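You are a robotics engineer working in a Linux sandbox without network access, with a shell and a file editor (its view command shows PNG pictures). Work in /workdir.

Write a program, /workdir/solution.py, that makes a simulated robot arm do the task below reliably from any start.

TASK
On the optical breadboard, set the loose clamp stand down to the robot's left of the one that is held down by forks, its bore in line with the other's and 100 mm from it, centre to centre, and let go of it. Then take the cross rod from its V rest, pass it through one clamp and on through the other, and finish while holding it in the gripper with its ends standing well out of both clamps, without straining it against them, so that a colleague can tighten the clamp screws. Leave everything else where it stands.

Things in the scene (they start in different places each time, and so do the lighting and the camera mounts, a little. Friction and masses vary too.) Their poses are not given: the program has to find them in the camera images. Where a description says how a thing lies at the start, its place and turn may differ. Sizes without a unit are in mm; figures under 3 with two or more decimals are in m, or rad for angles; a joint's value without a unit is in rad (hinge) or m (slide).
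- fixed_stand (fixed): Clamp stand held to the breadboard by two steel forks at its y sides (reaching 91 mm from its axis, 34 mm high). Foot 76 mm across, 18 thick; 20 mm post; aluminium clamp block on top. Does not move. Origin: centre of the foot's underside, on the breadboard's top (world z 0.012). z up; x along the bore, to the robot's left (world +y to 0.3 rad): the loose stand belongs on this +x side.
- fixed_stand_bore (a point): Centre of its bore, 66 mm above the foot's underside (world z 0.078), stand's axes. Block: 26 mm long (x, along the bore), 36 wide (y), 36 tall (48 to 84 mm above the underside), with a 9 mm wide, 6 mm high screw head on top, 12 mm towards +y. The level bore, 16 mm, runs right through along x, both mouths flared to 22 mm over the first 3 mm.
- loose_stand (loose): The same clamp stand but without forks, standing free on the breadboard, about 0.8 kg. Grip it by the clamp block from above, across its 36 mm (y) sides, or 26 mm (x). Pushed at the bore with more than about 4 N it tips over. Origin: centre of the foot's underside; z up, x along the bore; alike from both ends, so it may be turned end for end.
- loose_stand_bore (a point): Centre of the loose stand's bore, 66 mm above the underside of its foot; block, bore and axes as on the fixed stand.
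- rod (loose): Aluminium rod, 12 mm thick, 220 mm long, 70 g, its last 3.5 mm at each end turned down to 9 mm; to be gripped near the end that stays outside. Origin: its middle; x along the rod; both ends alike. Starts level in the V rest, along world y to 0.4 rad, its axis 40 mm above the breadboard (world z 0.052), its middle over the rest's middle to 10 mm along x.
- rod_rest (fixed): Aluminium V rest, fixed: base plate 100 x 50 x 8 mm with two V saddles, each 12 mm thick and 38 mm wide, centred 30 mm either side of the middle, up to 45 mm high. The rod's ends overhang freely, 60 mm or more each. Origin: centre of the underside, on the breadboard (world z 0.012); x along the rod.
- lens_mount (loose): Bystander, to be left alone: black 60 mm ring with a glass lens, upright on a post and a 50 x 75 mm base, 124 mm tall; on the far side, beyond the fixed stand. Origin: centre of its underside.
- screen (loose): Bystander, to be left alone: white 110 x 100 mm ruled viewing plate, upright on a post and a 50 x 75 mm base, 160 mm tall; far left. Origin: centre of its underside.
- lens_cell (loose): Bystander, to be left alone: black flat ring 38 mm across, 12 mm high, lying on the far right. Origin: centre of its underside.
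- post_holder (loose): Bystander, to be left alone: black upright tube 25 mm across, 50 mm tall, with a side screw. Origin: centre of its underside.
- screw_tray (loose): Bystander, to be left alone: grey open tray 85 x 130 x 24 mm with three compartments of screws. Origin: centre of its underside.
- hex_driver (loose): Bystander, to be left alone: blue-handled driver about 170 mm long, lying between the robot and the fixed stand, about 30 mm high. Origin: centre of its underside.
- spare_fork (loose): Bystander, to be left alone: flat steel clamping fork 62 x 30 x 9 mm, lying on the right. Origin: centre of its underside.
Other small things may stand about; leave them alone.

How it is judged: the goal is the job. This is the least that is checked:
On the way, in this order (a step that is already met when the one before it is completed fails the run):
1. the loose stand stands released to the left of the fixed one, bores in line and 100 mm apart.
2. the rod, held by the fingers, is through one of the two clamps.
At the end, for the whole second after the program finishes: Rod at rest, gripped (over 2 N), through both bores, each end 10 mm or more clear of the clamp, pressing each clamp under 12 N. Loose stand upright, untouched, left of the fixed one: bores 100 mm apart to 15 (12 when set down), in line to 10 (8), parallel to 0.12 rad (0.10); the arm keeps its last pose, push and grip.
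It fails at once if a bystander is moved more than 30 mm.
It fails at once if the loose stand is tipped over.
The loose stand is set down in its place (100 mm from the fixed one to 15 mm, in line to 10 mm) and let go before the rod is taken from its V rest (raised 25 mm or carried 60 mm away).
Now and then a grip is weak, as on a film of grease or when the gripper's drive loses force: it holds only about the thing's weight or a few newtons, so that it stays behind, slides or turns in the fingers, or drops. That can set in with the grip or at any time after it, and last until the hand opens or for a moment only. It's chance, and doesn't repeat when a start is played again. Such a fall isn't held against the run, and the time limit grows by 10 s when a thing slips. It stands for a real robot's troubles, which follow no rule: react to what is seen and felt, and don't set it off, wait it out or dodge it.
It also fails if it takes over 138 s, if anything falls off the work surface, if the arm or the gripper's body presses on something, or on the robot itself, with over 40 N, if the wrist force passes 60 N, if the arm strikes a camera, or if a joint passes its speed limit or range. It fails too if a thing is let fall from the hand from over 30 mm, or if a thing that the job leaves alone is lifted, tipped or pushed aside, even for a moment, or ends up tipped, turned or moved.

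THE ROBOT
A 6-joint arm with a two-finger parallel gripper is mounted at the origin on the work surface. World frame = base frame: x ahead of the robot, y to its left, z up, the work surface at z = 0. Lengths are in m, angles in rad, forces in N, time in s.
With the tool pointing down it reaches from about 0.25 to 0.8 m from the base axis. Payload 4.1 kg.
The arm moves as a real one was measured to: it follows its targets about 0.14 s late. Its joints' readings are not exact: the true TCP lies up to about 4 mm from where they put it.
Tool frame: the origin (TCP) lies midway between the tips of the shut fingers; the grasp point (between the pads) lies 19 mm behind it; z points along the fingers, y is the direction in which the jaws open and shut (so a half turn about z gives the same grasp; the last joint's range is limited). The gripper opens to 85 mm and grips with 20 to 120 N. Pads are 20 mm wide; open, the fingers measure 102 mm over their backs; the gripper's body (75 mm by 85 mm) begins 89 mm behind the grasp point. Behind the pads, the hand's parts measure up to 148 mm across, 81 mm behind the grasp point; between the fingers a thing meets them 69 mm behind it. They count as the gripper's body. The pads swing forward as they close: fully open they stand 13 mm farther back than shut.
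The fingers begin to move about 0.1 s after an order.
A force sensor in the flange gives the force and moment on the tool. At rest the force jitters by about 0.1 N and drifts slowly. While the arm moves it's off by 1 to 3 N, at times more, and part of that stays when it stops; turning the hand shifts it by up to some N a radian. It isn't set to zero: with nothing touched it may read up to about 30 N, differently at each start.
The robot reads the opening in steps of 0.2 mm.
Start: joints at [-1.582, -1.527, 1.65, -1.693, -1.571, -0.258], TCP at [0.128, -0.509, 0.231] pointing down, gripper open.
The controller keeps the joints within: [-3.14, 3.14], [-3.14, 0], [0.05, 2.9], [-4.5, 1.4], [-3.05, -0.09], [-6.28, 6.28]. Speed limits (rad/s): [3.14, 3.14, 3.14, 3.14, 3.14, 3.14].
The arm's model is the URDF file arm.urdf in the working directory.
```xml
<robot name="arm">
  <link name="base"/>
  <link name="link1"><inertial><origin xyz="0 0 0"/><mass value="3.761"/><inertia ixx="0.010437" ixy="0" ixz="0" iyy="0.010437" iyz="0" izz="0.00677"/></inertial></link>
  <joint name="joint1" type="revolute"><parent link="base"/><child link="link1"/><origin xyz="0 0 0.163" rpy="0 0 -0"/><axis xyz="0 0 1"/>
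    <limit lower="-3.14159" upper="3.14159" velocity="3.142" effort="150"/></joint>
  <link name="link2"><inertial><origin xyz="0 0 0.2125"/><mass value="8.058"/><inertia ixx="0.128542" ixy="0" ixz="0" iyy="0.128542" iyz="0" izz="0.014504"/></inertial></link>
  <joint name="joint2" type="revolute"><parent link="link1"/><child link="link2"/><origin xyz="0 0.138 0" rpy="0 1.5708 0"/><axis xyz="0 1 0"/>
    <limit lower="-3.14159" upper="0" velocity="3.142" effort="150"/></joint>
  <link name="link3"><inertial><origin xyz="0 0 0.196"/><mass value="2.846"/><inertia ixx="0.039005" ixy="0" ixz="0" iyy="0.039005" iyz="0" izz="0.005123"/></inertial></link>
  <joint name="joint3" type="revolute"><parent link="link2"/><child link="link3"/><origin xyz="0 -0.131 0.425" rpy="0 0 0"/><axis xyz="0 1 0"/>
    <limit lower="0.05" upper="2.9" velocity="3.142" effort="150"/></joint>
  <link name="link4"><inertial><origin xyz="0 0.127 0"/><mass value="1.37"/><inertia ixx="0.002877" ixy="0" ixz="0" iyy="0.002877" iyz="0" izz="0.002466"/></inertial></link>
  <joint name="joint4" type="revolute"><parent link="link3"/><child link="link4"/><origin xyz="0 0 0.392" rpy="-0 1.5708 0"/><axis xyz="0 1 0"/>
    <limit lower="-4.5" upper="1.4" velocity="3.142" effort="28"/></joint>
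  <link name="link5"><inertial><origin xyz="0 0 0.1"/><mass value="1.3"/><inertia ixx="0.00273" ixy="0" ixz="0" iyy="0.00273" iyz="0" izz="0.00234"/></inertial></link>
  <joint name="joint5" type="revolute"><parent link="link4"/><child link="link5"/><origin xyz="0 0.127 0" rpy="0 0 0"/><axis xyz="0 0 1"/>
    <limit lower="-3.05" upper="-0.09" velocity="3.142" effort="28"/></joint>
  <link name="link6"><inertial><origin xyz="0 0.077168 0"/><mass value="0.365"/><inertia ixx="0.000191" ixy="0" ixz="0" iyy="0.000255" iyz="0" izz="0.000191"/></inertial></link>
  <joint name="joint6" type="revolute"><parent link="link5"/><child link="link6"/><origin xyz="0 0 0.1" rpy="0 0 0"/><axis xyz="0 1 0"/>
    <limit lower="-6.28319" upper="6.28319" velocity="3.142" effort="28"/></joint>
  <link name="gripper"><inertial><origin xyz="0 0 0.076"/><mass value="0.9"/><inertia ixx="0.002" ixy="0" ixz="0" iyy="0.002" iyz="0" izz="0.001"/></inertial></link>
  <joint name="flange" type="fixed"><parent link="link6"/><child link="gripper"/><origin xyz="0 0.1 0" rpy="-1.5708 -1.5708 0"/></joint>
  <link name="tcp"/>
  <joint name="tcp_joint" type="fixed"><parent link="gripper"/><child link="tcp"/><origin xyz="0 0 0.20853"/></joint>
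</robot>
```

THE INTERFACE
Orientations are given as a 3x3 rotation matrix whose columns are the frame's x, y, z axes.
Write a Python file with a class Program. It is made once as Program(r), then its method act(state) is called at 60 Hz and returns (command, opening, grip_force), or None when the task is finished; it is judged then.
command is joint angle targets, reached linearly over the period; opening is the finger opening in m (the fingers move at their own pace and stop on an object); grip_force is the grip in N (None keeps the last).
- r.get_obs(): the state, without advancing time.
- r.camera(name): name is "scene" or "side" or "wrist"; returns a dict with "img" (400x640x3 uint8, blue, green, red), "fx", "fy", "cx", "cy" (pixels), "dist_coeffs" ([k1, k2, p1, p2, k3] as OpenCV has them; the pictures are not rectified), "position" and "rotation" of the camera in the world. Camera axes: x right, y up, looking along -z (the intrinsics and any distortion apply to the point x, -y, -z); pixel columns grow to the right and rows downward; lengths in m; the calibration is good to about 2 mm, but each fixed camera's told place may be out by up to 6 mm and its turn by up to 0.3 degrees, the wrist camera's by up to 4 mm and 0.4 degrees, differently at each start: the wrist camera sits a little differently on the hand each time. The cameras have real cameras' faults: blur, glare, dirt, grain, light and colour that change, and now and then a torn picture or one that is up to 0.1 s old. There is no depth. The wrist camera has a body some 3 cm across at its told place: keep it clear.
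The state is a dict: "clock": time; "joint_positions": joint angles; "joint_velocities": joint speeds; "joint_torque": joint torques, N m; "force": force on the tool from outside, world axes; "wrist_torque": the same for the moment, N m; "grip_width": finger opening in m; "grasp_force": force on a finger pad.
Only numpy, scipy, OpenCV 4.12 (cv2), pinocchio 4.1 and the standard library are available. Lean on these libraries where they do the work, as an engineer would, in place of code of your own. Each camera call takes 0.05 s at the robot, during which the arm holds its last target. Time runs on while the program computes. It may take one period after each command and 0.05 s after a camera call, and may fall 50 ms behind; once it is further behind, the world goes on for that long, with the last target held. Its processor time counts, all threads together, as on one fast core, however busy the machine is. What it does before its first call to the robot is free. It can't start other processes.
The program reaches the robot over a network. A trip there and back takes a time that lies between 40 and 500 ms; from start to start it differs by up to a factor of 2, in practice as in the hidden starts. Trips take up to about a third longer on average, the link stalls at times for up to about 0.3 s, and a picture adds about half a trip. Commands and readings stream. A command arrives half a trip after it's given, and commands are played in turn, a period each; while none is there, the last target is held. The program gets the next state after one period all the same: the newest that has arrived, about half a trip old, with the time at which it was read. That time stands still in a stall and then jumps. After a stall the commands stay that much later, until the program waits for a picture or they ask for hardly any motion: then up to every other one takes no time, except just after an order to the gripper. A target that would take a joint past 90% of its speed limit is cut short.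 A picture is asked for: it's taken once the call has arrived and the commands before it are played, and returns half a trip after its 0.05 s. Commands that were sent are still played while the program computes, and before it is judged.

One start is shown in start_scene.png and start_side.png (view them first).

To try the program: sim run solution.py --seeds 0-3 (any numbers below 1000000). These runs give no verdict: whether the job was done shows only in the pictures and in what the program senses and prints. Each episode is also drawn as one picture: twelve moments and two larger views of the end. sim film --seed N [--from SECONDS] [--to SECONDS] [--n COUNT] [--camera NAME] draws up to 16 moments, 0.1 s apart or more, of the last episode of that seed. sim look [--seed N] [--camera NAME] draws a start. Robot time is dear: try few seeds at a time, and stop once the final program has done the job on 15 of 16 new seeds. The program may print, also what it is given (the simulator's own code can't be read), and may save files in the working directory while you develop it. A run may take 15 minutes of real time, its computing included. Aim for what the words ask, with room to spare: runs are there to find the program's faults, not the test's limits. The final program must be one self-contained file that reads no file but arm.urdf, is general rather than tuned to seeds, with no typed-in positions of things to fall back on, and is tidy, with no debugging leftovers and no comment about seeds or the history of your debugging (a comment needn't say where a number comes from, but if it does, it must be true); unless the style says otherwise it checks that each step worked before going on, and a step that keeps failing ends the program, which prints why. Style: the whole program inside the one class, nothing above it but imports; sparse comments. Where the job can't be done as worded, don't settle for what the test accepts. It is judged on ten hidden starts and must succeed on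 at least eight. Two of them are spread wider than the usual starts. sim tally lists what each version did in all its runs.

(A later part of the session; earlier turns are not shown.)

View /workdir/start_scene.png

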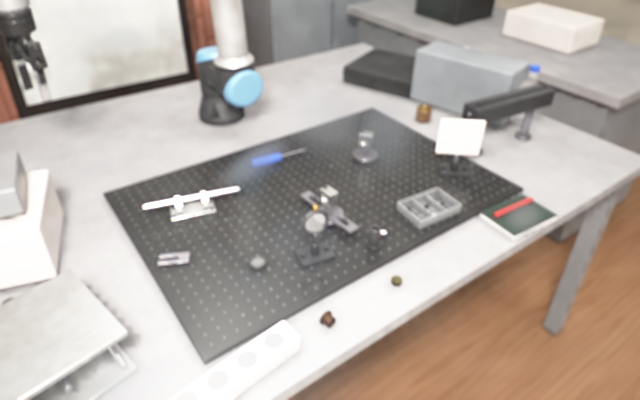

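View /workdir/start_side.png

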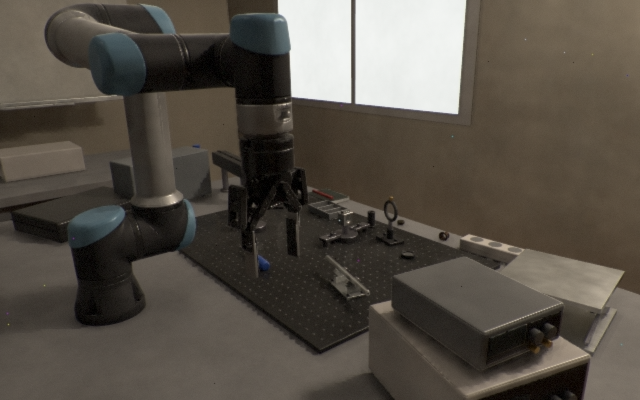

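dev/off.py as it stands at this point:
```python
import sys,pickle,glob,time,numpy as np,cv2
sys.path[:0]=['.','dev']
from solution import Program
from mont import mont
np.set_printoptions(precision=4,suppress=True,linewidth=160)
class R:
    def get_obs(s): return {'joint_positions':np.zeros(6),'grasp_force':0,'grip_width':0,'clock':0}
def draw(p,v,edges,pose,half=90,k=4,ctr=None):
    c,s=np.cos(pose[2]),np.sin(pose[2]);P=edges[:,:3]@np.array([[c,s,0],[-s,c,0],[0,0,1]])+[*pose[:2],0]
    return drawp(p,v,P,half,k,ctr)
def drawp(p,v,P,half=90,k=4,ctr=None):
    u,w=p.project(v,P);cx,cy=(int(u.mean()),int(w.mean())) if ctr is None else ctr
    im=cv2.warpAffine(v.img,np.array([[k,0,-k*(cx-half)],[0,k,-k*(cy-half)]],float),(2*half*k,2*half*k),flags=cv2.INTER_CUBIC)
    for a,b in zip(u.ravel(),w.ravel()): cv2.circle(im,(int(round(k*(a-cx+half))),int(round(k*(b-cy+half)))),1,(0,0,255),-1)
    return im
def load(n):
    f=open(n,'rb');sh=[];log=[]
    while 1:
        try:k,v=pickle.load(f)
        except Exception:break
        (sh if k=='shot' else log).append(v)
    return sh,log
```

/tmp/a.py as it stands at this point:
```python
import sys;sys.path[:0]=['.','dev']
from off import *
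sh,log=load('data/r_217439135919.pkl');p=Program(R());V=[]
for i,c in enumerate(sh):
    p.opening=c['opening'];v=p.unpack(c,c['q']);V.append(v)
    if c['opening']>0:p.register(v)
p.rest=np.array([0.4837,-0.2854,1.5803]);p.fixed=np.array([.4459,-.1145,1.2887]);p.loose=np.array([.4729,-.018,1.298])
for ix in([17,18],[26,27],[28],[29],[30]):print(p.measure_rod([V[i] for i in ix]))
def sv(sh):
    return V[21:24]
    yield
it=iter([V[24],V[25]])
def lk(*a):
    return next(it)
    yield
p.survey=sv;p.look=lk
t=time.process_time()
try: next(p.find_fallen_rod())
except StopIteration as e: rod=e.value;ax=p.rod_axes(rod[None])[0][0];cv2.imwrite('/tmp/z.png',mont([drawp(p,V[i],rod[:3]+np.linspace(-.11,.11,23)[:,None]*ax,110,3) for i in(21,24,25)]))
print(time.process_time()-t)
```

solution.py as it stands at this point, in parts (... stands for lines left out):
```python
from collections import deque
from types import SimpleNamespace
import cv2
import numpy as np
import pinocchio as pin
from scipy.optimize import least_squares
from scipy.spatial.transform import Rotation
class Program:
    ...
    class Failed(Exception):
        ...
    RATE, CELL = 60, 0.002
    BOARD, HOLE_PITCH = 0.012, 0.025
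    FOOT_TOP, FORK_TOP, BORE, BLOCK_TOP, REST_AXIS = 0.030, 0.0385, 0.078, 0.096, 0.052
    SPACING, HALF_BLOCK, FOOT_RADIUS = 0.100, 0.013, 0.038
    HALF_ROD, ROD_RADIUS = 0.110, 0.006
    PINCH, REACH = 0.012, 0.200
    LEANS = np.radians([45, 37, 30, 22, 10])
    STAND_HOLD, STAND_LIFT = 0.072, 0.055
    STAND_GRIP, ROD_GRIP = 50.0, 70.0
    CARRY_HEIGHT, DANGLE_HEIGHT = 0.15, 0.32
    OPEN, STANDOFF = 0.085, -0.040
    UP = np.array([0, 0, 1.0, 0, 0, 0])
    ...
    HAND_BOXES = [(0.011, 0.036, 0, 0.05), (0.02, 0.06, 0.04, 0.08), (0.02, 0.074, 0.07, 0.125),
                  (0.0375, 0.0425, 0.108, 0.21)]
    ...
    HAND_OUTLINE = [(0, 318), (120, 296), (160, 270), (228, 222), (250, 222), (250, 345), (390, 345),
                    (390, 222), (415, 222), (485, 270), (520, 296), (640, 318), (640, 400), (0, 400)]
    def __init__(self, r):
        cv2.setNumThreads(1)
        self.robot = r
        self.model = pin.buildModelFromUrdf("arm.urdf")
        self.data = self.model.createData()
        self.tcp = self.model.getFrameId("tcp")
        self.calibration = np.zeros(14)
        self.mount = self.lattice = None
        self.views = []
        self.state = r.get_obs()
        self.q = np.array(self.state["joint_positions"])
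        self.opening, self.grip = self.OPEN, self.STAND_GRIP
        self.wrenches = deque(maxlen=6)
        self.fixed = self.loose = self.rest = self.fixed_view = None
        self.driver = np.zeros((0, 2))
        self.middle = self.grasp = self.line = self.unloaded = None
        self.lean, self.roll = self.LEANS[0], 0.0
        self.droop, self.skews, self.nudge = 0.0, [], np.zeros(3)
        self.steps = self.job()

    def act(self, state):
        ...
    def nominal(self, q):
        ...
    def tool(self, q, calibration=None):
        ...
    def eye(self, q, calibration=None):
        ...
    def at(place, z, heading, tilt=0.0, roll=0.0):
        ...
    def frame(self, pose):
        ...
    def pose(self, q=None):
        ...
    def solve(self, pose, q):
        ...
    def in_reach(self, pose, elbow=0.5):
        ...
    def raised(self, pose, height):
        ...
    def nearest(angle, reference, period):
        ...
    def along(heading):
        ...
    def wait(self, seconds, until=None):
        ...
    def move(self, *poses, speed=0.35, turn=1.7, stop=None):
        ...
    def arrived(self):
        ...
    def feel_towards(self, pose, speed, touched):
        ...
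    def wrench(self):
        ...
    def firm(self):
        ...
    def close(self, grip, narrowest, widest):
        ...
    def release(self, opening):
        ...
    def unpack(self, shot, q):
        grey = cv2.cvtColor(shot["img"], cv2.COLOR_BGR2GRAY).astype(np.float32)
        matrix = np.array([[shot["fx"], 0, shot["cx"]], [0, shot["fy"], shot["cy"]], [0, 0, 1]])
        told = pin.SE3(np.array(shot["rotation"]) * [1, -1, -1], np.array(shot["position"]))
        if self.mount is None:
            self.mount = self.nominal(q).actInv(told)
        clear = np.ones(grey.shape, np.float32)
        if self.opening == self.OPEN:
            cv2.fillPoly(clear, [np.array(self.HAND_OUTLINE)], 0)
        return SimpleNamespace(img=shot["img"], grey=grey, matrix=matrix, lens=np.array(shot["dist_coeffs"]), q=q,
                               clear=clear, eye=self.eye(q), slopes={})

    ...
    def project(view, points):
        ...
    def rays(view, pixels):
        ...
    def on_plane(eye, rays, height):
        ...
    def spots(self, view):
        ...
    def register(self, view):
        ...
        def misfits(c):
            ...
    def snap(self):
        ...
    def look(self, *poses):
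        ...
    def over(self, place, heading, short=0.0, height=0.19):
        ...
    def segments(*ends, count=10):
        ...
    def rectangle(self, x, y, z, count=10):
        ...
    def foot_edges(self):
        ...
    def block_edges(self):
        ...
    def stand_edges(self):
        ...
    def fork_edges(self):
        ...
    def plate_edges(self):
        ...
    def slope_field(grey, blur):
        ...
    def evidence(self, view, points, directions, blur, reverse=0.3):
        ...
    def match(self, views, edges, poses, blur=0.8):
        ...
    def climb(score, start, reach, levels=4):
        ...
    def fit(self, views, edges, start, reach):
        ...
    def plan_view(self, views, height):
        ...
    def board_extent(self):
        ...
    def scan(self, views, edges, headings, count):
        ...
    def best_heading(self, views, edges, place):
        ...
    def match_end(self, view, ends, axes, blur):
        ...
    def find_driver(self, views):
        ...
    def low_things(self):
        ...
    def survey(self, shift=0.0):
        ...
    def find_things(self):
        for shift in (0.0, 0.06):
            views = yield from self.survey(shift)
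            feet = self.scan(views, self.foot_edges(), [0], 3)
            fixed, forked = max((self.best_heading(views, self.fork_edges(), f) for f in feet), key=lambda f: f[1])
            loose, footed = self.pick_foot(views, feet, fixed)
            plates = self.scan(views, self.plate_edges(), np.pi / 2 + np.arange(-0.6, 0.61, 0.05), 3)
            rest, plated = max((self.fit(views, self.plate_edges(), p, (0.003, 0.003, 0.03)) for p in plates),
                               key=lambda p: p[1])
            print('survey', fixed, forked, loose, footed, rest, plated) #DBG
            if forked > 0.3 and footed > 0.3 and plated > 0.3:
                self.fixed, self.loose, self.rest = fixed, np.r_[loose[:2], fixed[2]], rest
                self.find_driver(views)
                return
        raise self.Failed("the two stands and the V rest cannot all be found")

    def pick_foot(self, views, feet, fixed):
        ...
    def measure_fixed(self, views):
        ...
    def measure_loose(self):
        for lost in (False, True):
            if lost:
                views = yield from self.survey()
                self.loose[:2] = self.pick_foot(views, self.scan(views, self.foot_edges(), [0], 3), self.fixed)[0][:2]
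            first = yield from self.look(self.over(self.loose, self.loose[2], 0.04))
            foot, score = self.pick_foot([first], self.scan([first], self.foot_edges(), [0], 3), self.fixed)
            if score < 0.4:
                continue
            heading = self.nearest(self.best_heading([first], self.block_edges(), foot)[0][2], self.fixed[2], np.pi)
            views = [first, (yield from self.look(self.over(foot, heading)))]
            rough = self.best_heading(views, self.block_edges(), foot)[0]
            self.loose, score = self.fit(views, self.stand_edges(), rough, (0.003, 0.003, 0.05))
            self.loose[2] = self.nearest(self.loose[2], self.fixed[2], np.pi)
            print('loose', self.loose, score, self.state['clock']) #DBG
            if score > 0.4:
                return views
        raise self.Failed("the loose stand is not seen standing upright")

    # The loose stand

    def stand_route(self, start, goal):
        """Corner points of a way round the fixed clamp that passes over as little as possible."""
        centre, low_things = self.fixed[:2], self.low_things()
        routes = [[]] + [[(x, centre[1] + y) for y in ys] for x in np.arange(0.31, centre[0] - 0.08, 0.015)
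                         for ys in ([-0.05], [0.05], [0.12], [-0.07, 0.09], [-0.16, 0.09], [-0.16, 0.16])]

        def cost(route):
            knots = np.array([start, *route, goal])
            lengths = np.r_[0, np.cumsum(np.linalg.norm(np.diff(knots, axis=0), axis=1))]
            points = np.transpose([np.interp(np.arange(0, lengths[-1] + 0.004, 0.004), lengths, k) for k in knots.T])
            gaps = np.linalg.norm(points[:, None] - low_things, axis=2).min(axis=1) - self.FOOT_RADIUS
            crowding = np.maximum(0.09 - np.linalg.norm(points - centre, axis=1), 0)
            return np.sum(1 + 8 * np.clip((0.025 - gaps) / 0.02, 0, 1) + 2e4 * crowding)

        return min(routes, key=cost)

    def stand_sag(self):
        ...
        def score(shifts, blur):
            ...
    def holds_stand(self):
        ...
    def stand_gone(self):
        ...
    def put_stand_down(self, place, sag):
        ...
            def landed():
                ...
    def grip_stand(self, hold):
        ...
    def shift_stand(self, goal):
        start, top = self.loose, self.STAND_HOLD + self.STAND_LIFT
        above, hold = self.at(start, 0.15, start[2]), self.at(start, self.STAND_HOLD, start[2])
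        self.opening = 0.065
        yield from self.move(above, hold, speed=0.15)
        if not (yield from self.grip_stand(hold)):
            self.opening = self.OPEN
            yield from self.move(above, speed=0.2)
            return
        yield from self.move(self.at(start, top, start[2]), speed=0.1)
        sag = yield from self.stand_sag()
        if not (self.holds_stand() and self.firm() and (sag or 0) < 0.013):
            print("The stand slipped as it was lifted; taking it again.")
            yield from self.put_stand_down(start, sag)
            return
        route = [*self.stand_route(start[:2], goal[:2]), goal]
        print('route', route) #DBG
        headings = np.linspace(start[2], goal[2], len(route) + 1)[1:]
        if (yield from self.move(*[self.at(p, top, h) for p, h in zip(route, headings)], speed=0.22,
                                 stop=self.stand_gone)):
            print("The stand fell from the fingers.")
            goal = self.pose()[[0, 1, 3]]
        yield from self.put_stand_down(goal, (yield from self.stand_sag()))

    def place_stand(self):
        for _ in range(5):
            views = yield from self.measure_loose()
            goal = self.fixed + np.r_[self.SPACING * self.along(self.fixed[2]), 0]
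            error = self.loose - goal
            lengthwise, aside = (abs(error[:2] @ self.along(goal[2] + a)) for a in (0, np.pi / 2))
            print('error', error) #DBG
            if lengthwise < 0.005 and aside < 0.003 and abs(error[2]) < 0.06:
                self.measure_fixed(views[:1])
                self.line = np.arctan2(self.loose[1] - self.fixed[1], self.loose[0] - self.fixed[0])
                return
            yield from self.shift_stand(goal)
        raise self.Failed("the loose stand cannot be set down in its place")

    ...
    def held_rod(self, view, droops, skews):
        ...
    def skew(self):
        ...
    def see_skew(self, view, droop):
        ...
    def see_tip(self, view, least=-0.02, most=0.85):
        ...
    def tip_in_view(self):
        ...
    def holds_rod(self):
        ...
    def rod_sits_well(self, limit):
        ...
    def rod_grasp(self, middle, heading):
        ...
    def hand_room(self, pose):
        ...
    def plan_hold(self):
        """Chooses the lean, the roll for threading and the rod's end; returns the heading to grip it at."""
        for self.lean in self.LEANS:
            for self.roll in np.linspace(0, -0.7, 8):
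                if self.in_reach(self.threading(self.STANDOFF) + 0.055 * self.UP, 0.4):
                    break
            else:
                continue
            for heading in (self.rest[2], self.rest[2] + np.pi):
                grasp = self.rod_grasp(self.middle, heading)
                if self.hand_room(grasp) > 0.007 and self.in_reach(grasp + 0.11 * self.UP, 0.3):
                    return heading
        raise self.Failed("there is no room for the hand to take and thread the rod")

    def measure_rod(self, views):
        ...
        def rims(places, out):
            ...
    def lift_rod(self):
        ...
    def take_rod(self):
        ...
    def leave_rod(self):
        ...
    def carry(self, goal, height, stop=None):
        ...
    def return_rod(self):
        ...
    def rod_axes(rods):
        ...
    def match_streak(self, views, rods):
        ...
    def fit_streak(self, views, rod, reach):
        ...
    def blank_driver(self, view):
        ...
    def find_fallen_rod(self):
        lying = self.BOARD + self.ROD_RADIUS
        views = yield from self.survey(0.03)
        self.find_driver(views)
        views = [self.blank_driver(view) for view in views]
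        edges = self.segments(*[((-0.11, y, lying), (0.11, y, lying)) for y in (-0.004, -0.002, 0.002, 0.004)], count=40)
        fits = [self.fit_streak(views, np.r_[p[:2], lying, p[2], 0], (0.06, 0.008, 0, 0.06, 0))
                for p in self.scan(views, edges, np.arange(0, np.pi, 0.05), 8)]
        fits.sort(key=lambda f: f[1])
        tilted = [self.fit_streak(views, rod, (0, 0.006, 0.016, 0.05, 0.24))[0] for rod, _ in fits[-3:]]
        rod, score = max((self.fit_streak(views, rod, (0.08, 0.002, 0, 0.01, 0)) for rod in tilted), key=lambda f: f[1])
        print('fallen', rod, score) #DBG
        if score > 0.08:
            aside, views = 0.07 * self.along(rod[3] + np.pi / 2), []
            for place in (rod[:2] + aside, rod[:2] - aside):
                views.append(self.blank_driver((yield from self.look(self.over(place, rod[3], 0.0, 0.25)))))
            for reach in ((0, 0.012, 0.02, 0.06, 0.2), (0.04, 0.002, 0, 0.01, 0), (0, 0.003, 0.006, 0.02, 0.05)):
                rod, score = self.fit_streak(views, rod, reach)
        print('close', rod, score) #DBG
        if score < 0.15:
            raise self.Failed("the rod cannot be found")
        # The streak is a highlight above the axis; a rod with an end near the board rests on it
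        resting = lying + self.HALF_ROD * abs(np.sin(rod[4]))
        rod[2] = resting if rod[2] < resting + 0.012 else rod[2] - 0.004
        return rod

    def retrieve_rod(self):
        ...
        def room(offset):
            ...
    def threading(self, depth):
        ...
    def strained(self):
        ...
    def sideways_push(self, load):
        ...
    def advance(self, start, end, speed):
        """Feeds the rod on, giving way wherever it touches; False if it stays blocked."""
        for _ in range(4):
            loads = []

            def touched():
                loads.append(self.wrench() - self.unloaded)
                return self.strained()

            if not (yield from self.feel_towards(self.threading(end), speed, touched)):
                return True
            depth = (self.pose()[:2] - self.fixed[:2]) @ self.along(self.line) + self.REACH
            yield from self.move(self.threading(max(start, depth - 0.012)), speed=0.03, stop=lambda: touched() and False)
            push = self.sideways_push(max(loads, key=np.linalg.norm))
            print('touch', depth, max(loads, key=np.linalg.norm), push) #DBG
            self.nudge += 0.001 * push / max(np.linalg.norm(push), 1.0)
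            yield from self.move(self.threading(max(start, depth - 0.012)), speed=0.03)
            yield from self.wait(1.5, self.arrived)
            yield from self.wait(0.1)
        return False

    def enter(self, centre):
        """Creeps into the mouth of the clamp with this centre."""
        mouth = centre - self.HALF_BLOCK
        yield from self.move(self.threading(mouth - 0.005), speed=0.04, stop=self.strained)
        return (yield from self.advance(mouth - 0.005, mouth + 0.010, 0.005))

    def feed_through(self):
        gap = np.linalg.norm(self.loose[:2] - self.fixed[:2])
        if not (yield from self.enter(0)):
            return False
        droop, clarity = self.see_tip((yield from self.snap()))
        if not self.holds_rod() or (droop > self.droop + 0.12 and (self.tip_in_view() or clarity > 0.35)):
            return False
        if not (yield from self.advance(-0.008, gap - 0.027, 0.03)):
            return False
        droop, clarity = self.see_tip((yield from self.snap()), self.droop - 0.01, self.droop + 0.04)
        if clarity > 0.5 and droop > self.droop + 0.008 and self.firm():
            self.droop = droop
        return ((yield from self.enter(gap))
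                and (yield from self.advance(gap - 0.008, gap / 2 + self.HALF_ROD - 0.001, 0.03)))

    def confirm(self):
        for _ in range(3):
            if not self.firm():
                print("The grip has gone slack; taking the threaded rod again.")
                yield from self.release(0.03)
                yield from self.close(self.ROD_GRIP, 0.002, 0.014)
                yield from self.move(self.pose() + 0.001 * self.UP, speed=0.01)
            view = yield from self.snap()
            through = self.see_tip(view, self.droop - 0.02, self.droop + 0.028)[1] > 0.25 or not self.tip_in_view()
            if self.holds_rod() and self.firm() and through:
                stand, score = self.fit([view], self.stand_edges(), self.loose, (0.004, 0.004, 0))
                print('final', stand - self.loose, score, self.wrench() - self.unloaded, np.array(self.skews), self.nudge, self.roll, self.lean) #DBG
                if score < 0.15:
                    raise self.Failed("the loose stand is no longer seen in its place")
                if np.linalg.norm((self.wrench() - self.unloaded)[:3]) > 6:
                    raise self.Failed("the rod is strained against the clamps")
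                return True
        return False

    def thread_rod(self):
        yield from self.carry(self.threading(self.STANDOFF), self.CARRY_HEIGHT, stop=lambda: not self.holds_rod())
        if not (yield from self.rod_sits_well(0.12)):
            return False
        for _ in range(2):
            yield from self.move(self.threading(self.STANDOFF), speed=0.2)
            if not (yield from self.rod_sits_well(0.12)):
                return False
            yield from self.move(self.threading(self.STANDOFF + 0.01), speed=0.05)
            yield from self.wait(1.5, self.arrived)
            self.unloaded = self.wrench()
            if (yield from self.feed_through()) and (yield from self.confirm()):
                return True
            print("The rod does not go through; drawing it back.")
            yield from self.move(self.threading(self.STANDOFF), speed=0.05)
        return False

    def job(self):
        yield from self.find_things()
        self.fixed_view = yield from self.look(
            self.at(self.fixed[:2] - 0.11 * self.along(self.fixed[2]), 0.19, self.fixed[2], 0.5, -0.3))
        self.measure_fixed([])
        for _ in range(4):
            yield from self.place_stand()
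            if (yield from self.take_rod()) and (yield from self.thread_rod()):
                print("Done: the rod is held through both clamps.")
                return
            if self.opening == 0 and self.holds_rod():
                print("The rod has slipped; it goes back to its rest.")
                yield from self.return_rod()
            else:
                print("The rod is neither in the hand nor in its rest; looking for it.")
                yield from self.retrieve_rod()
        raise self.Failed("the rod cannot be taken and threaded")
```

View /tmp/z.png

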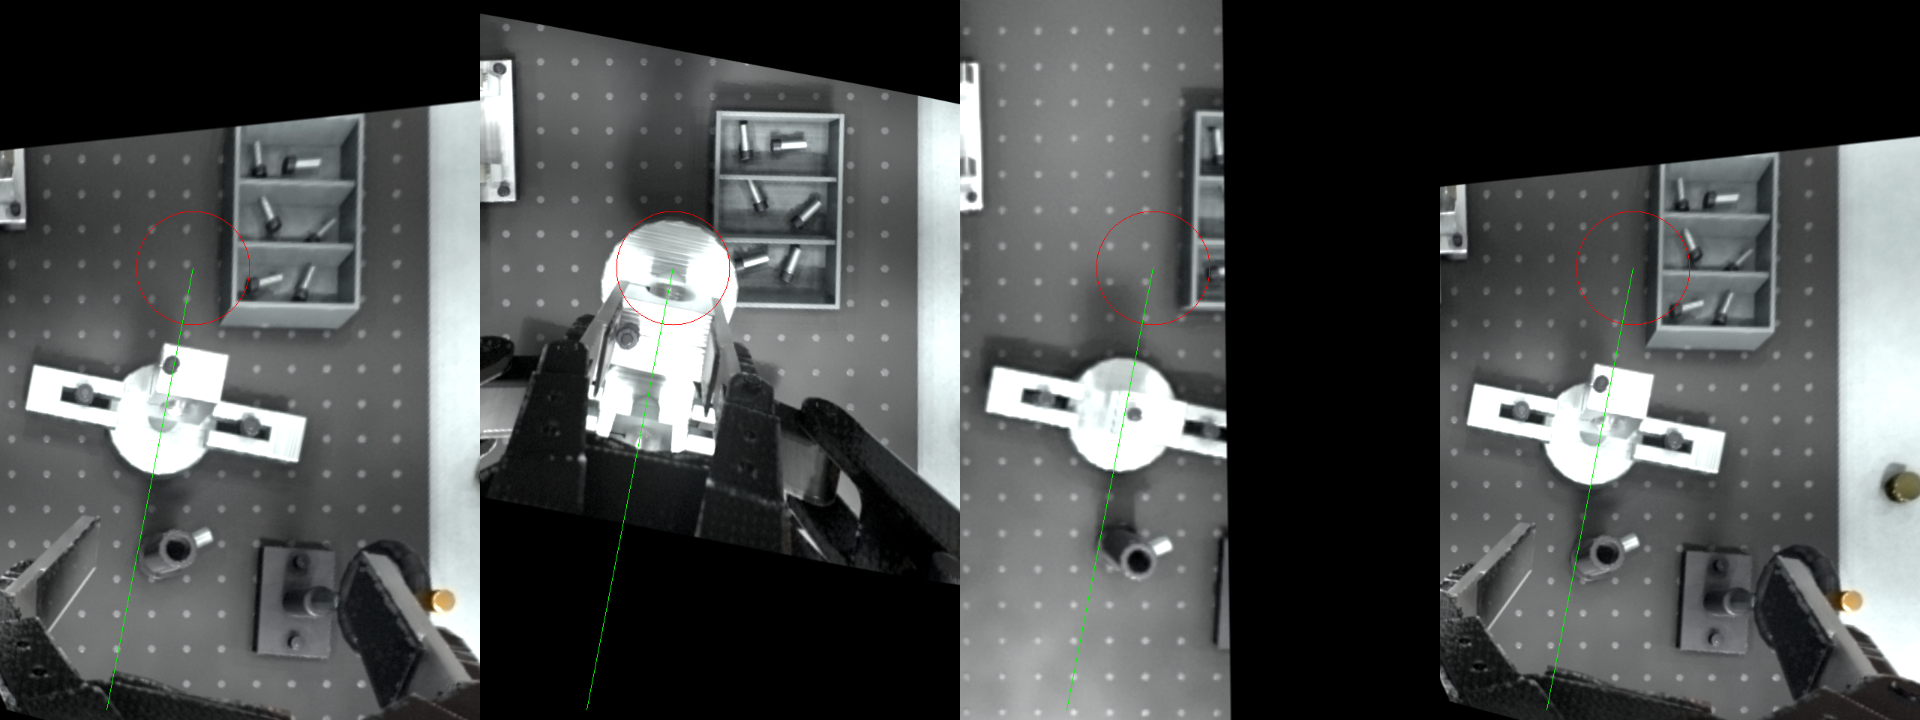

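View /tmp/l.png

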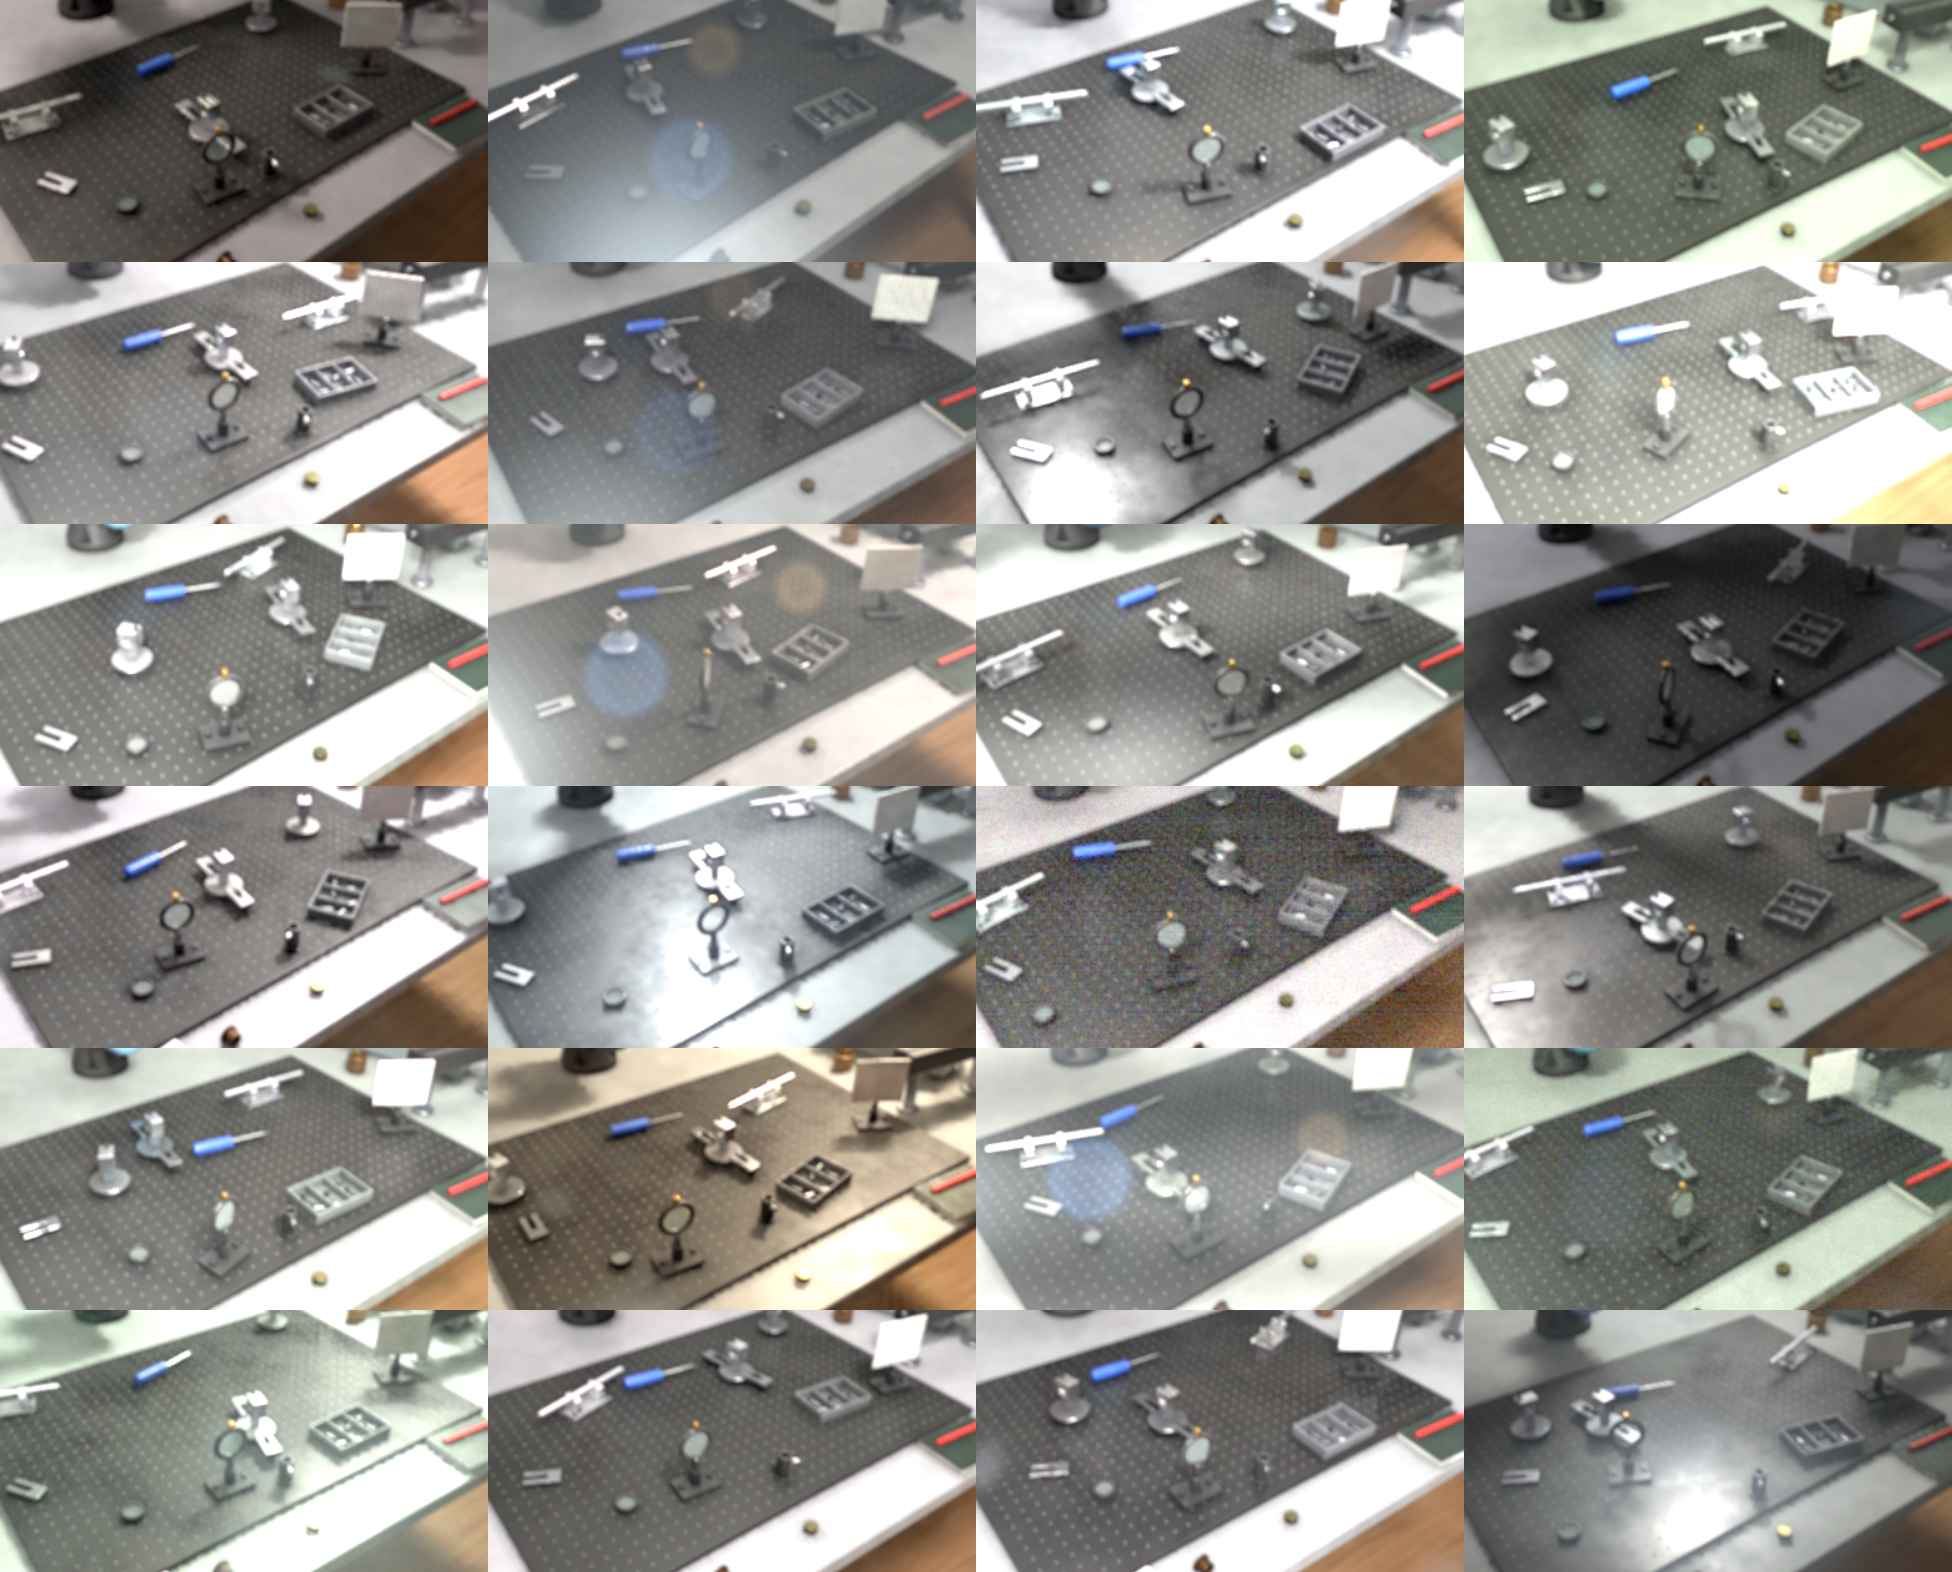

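```bash
cd /workdir; python3 - <<'E'
s=open('solution.py').read()
def rep(a,b):
    global s
    assert a in s,a
    s=s.replace(a,b)
def between(a,b,new):
    global s
    i=s.index(a);j=s.index(b,i) if b else len(s)
    s=s[:i]+new+s[j:]
rep("self.fixed = self.loose = self.rest = self.fixed_view = None","self.fixed = self.loose = self.rest = self.goal = self.fixed_view = None")
rep("                self.find_driver(views)\n                return\n","                self.find_driver(views)\n                return views\n")
rep('''    def stand_route(''','''    def plan_place(self, views):
        """The loose stand's place, eased off the screw tray by a few millimetres at most."""
        half = np.array([0.065, 0.0425])
        rim = self.rectangle(*half, self.BOARD + 0.024, 24)
        trays = [self.fit(views, rim, p, (0.004, 0.004, 0.05)) for p in self.scan(views, rim, np.arange(0, np.pi, 0.07), 3)]
        tray, score = max(trays, key=lambda t: t[1])
        bore, aside = self.along(self.fixed[2]), self.along(self.fixed[2] + np.pi / 2)
        shifts = sorted(((a, b) for a in np.linspace(-0.003, 0.003, 7) for b in np.linspace(-0.002, 0.002, 5)),
                        key=np.linalg.norm)
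        for a, b in shifts:
            place = self.fixed[:2] + (self.SPACING + a) * bore + b * aside
            local = [(place - tray[:2]) @ self.along(tray[2] + turn) for turn in (0, np.pi / 2)]
            gap = np.linalg.norm(np.maximum(np.abs(local) - half, 0)) - self.FOOT_RADIUS
            if a == b == 0: print('tray', trays, gap) #DBG
            if score < 0.3 or gap > 0.001:
                return np.r_[place, self.fixed[2]]
        raise self.Failed("the screw tray, which is to be left alone, stands in the loose stand's place")

    def stand_route(''')
rep("            goal = self.fixed + np.r_[self.SPACING * self.along(self.fixed[2]), 0]\n","")
rep("error = self.loose - goal","error = self.loose - self.goal")
rep("self.along(goal[2] + a)) for a in (0, np.pi / 2))","self.along(self.goal[2] + a)) for a in (0, np.pi / 2))")
rep("self.shift_stand(goal)","self.shift_stand(self.goal)")
rep("        yield from self.find_things()\n","        views = yield from self.find_things()\n")
rep("        self.measure_fixed([])\n","        self.measure_fixed([])\n        self.goal = self.plan_place([self.fixed_view, views[1]])\n")
rep("np.linspace(0, -0.7, 8)","(-0.35, -0.45, -0.55, -0.7)")
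rep('''"""Chooses the lean, the roll for threading and the rod's end; returns the heading to grip it at."""''','''"""Chooses the lean, the rod's end and the roll; returns the heading to grip the rod at.

        For threading the hand is rolled towards the robot, for reach and to clear the tall things beyond.
        """''')
between("            heading = self.nearest(self.best_heading([first]","        raise self.Failed(\"the loose stand is not seen",'''            views = [first]
            for needed in (1.0, 0.4):
                rough = self.best_heading(views, self.block_edges(), foot)[0]
                self.loose, score = self.fit(views, self.stand_edges(), rough, (0.003, 0.003, 0.05))
                self.loose[2] = self.nearest(self.loose[2], self.fixed[2], np.pi)
                print('loose', self.loose, score, self.state['clock']) #DBG
                if score > needed:
                    return views
                if len(views) == 1:
                    views.append((yield from self.look(self.over(foot, self.loose[2]))))
''')
rep("yield from self.move(above, hold, speed=0.15)","yield from self.move(above)\n        yield from self.move(hold, speed=0.15)")
rep("mouth + 0.010, 0.005))","mouth + 0.010, 0.0065))")
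rep("self.nudge += 0.001 * push / max(np.linalg.norm(push), 1.0)","push[2] += 0.2\n            self.nudge += 0.0012 * push / max(np.linalg.norm(push), 0.6)")
between("        if clarity > 0.5 and droop > self.droop + 0.008","    def confirm",'''        sunk = clarity > 0.5 and droop > self.droop + 0.008
        lowered = np.zeros(3)
        if sunk or not self.firm():
            print("The rod has sunk onto the first bore; lowering its end to raise the tip.")
            self.droop = (droop if sunk else self.droop) + 0.011
            lowered = 0.0028 * pin.rpy.rpyToMatrix(self.roll, 0, self.line)[:, 2]
        self.nudge -= lowered
        if not (yield from self.enter(gap)):
            return False
        self.nudge += lowered / 2
        return (yield from self.advance(gap - 0.008, gap / 2 + self.HALF_ROD - 0.001, 0.03))

''')
rep("gap - 0.027, 0.03)","gap - 0.027, 0.04)")
rep('''            print("The rod does not go through; drawing it back.")
''','''            if not self.holds_rod():
                break
            print("The rod does not go through; drawing it back.")
''')
open('solution.py','w').write(s)
E
cat > /tmp/a.py <<'E'
import sys,glob;sys.path[:0]=['.','dev']
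from off import *
import io,contextlib
out=[];seen=set()
for fn in sorted(glob.glob('data/r_*')):
  try: sh,log=load(fn)
  except Exception: continue
  if len(sh)<6 or 'cal' not in sh[0]: continue
  p=Program(R());V=[];n=[]
  for i,c in enumerate(sh):
    p.opening=c['opening'];v=p.unpack(c,c['q']);V.append(v)
    if i==4: cal=p.calibration.copy();keep=list(p.views)
    if c['opening']>0: ok=p.register(v);n.append('%d/%.1f'%(len(v.holes),np.linalg.norm(v.weight@pin.log6(v.measured.actInv(v.eye)).vector)) if ok else 'X') if (pin:=__import__('pinocchio')) else 0
  p.views=keep
  feet=p.scan(V[:3],p.foot_edges(),[0],3);p.fixed=max((p.best_heading(V[:3],p.fork_edges(),f) for f in feet),key=lambda f:f[1])[0]
  print(fn,*n)
  k=tuple(p.fixed[:2].round(2))
  if k in seen: continue
  seen.add(k);t=time.process_time()
  b=io.StringIO()
  with contextlib.redirect_stdout(b):
    try:g=p.plan_place([V[3],V[1]])
    except Exception as e:g=e
  print('   ',b.getvalue().replace('array','').replace('np.float32','').strip(),g,'%.1f'%(time.process_time()-t));out.append(V[3].img)
cv2.imwrite('/tmp/z.png',cv2.resize(mont(out,4),None,fx=.7,fy=.7))
E
python3 /tmp/a.py
```

View /tmp/z.png

```text
data/r_215747011490.pkl 378/14.4 532/6.5 369/2.5 268/3.0 235/2.8 176/4.1 197/2.5 204/2.0 171/1.9 94/4.2 116/3.8
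    tray [(([0.7815, 0.19  , 1.4802]), (0.6246457)), (([0.5194, 0.3877, 0.0214]), (0.23193388)), (([0.3891, 0.3884, 0.0164]), (0.08026939))] 0.1701759975890584 [0.5289 0.0897 1.85  ] 1.3
data/r_215861462979.pkl 314/38.2 429/2.8 341/2.1 230/0.7 156/5.3 118/4.8 160/3.1 165/3.1 206/2.6 242/3.6 163/4.3
    tray [(([0.6938, 0.214 , 1.9682]), (1.118124)), (([ 0.6649, -0.3684,  1.5417]), (0.18914254)), (([0.4087, 0.2046, 1.4877]), (0.34948742))] 0.10233176871519714 [0.4898 0.2439 1.45  ] 1.3
data/r_216392277138.pkl 381/6.7 527/2.9 385/1.8 237/3.6 200/3.1 191/3.7 213/2.7 211/2.4 172/1.7 96/3.8
data/r_216535042526.pkl 367/8.4 518/1.8 384/1.4 186/5.1 207/1.9 205/1.6 148/2.6 167/1.8 188/2.1 134/1.4
    tray [(([ 0.3835, -0.3871, -0.0027]), (0.05838424)), (([ 0.5119, -0.3878,  0.0013]), (0.08272271)), (([ 0.4827,  0.386 , -0.0065]), (0.07208506))] 0.3071575359580399 [ 0.6552 -0.0091  1.5   ] 1.3
data/r_216535042547.pkl 366/3.6 515/1.7 365/0.5 214/4.2 63/3.0 81/1.2 197/1.9 195/1.2 179/1.4 124/2.4 179/1.0 125/1.8
    tray [(([0.7813, 0.1363, 1.8543]), (0.548148)), (([ 0.4208,  0.3849, -0.026 ]), (0.12057335)), (([ 0.5467,  0.3856, -0.0458]), (0.0963822))] 0.17646579273852053 [0.5163 0.1273 1.4   ] 1.3
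data/r_216535149388.pkl 363/41.3 513/5.7 352/0.6 253/3.9 179/2.9 194/3.2 174/2.7 170/2.1 139/1.0 51/2.9 139/1.2 50/3.0 139/1.0 52/2.1 140/1.3 50/1.9
    tray [(([0.7579, 0.1543, 1.7589]), (0.81118506)), (([ 0.4184, -0.3891, -0.0065]), (0.06579053)), (([ 0.7637,  0.0366, -0.0147]), (0.035251588))] 0.17487091866253596 [0.5042 0.1216 1.75  ] 1.3
data/r_216889070593.pkl 326/24.1 447/1.9 358/2.3 168/2.7 214/3.0 190/5.2 196/2.9 322/2.8
    tray [(([0.7923, 0.1293, 1.4371]), (0.5593557)), (([ 0.6247,  0.3823, -0.0065]), (0.06155911)), (([0.513 , 0.3596, 1.5368]), (0.06521297))] 0.09995055271980233 [0.6073 0.0385 1.75  ] 1.3
data/r_216948631660.pkl 364/17.2 507/3.6 356/2.6 195/2.6 203/4.1 194/4.2 189/2.0 197/2.2 192/1.6 110/2.9 379/1.9 497/2.2 370/3.4 211/4.0 264/3.9 194/1.8 108/2.9
    tray [(([0.5364, 0.3885, 0.0013]), (0.12755592)), (([0.3845, 0.3662, 1.5457]), (0.07162703)), (([ 0.6214,  0.3884, -0.0108]), (0.046583176))] 0.28462930966891675 [0.6043 0.0235 1.35  ] 1.3
data/r_217176690811.pkl 326/24.1 447/1.9 358/2.3 168/2.7 213/2.9 190/5.2 225/2.9 220/2.4 224/3.1 222/1.9 189/2.3 190/2.4 213/8.3 128/2.8 213/1.2 130/2.1 153/2.3
data/r_217439135919.pkl 389/15.2 514/1.6 383/0.8 271/2.8 154/4.5 134/3.2 121/2.0 136/2.2 137/1.8 159/2.3 180/3.5 188/3.6 226/2.9 184/2.5 403/6.1 508/4.2 391/2.1 118/4.5 217/2.9 228/6.6 189/2.1 171/2.5 192/2.3 183/1.6 202/2.3 183/1.8
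    tray [(([0.7493, 0.1084, 1.6357]), (0.44744477)), (([0.3465, 0.356 , 1.5441]), (0.1356731)), (([ 0.4143, -0.3936, -0.0045]), (0.07281509))] 0.20772125698563842 [ 0.4722 -0.0169  1.3   ] 1.3
data/r_217855913478.pkl 389/15.2 514/1.6 383/0.8 274/2.9 154/4.5 133/3.1 181/3.5 190/3.2 225/3.2 182/2.4
data/r_218030921476.pkl 373/37.7 484/4.0 331/3.5 140/1.0 180/2.7 209/2.6
    tray [(([ 0.7698,  0.0962, -0.0231]), (0.6142865)), (([ 0.5836, -0.3644,  1.5925]), (0.19509995)), (([ 0.6673, -0.3635,  1.5719]), (0.09985419))] -0.013247353845440756 the screw tray, which is to be left alone, stands in the loose stand's place 1.4
data/r_218092654915.pkl 300/4.3 419/5.3 320/1.9 179/2.6 213/3.0 188/8.7 179/1.4 188/1.2 194/2.2 186/2.0 179/3.6 252/3.8 221/3.8 222/2.8 308/2.9 437/1.6 337/3.6 264/4.2 262/2.8 191/2.6 188/2.2 181/4.3 252/3.9
    tray [(([0.7734, 0.1182, 1.882 ]), (0.7068978)), (([ 0.4877, -0.0035,  1.4214]), (0.5444189)), (([0.6155, 0.3597, 1.5908]), (0.020951638))] 0.11113910244615968 [0.5672 0.1362 1.425 ] 1.3
```

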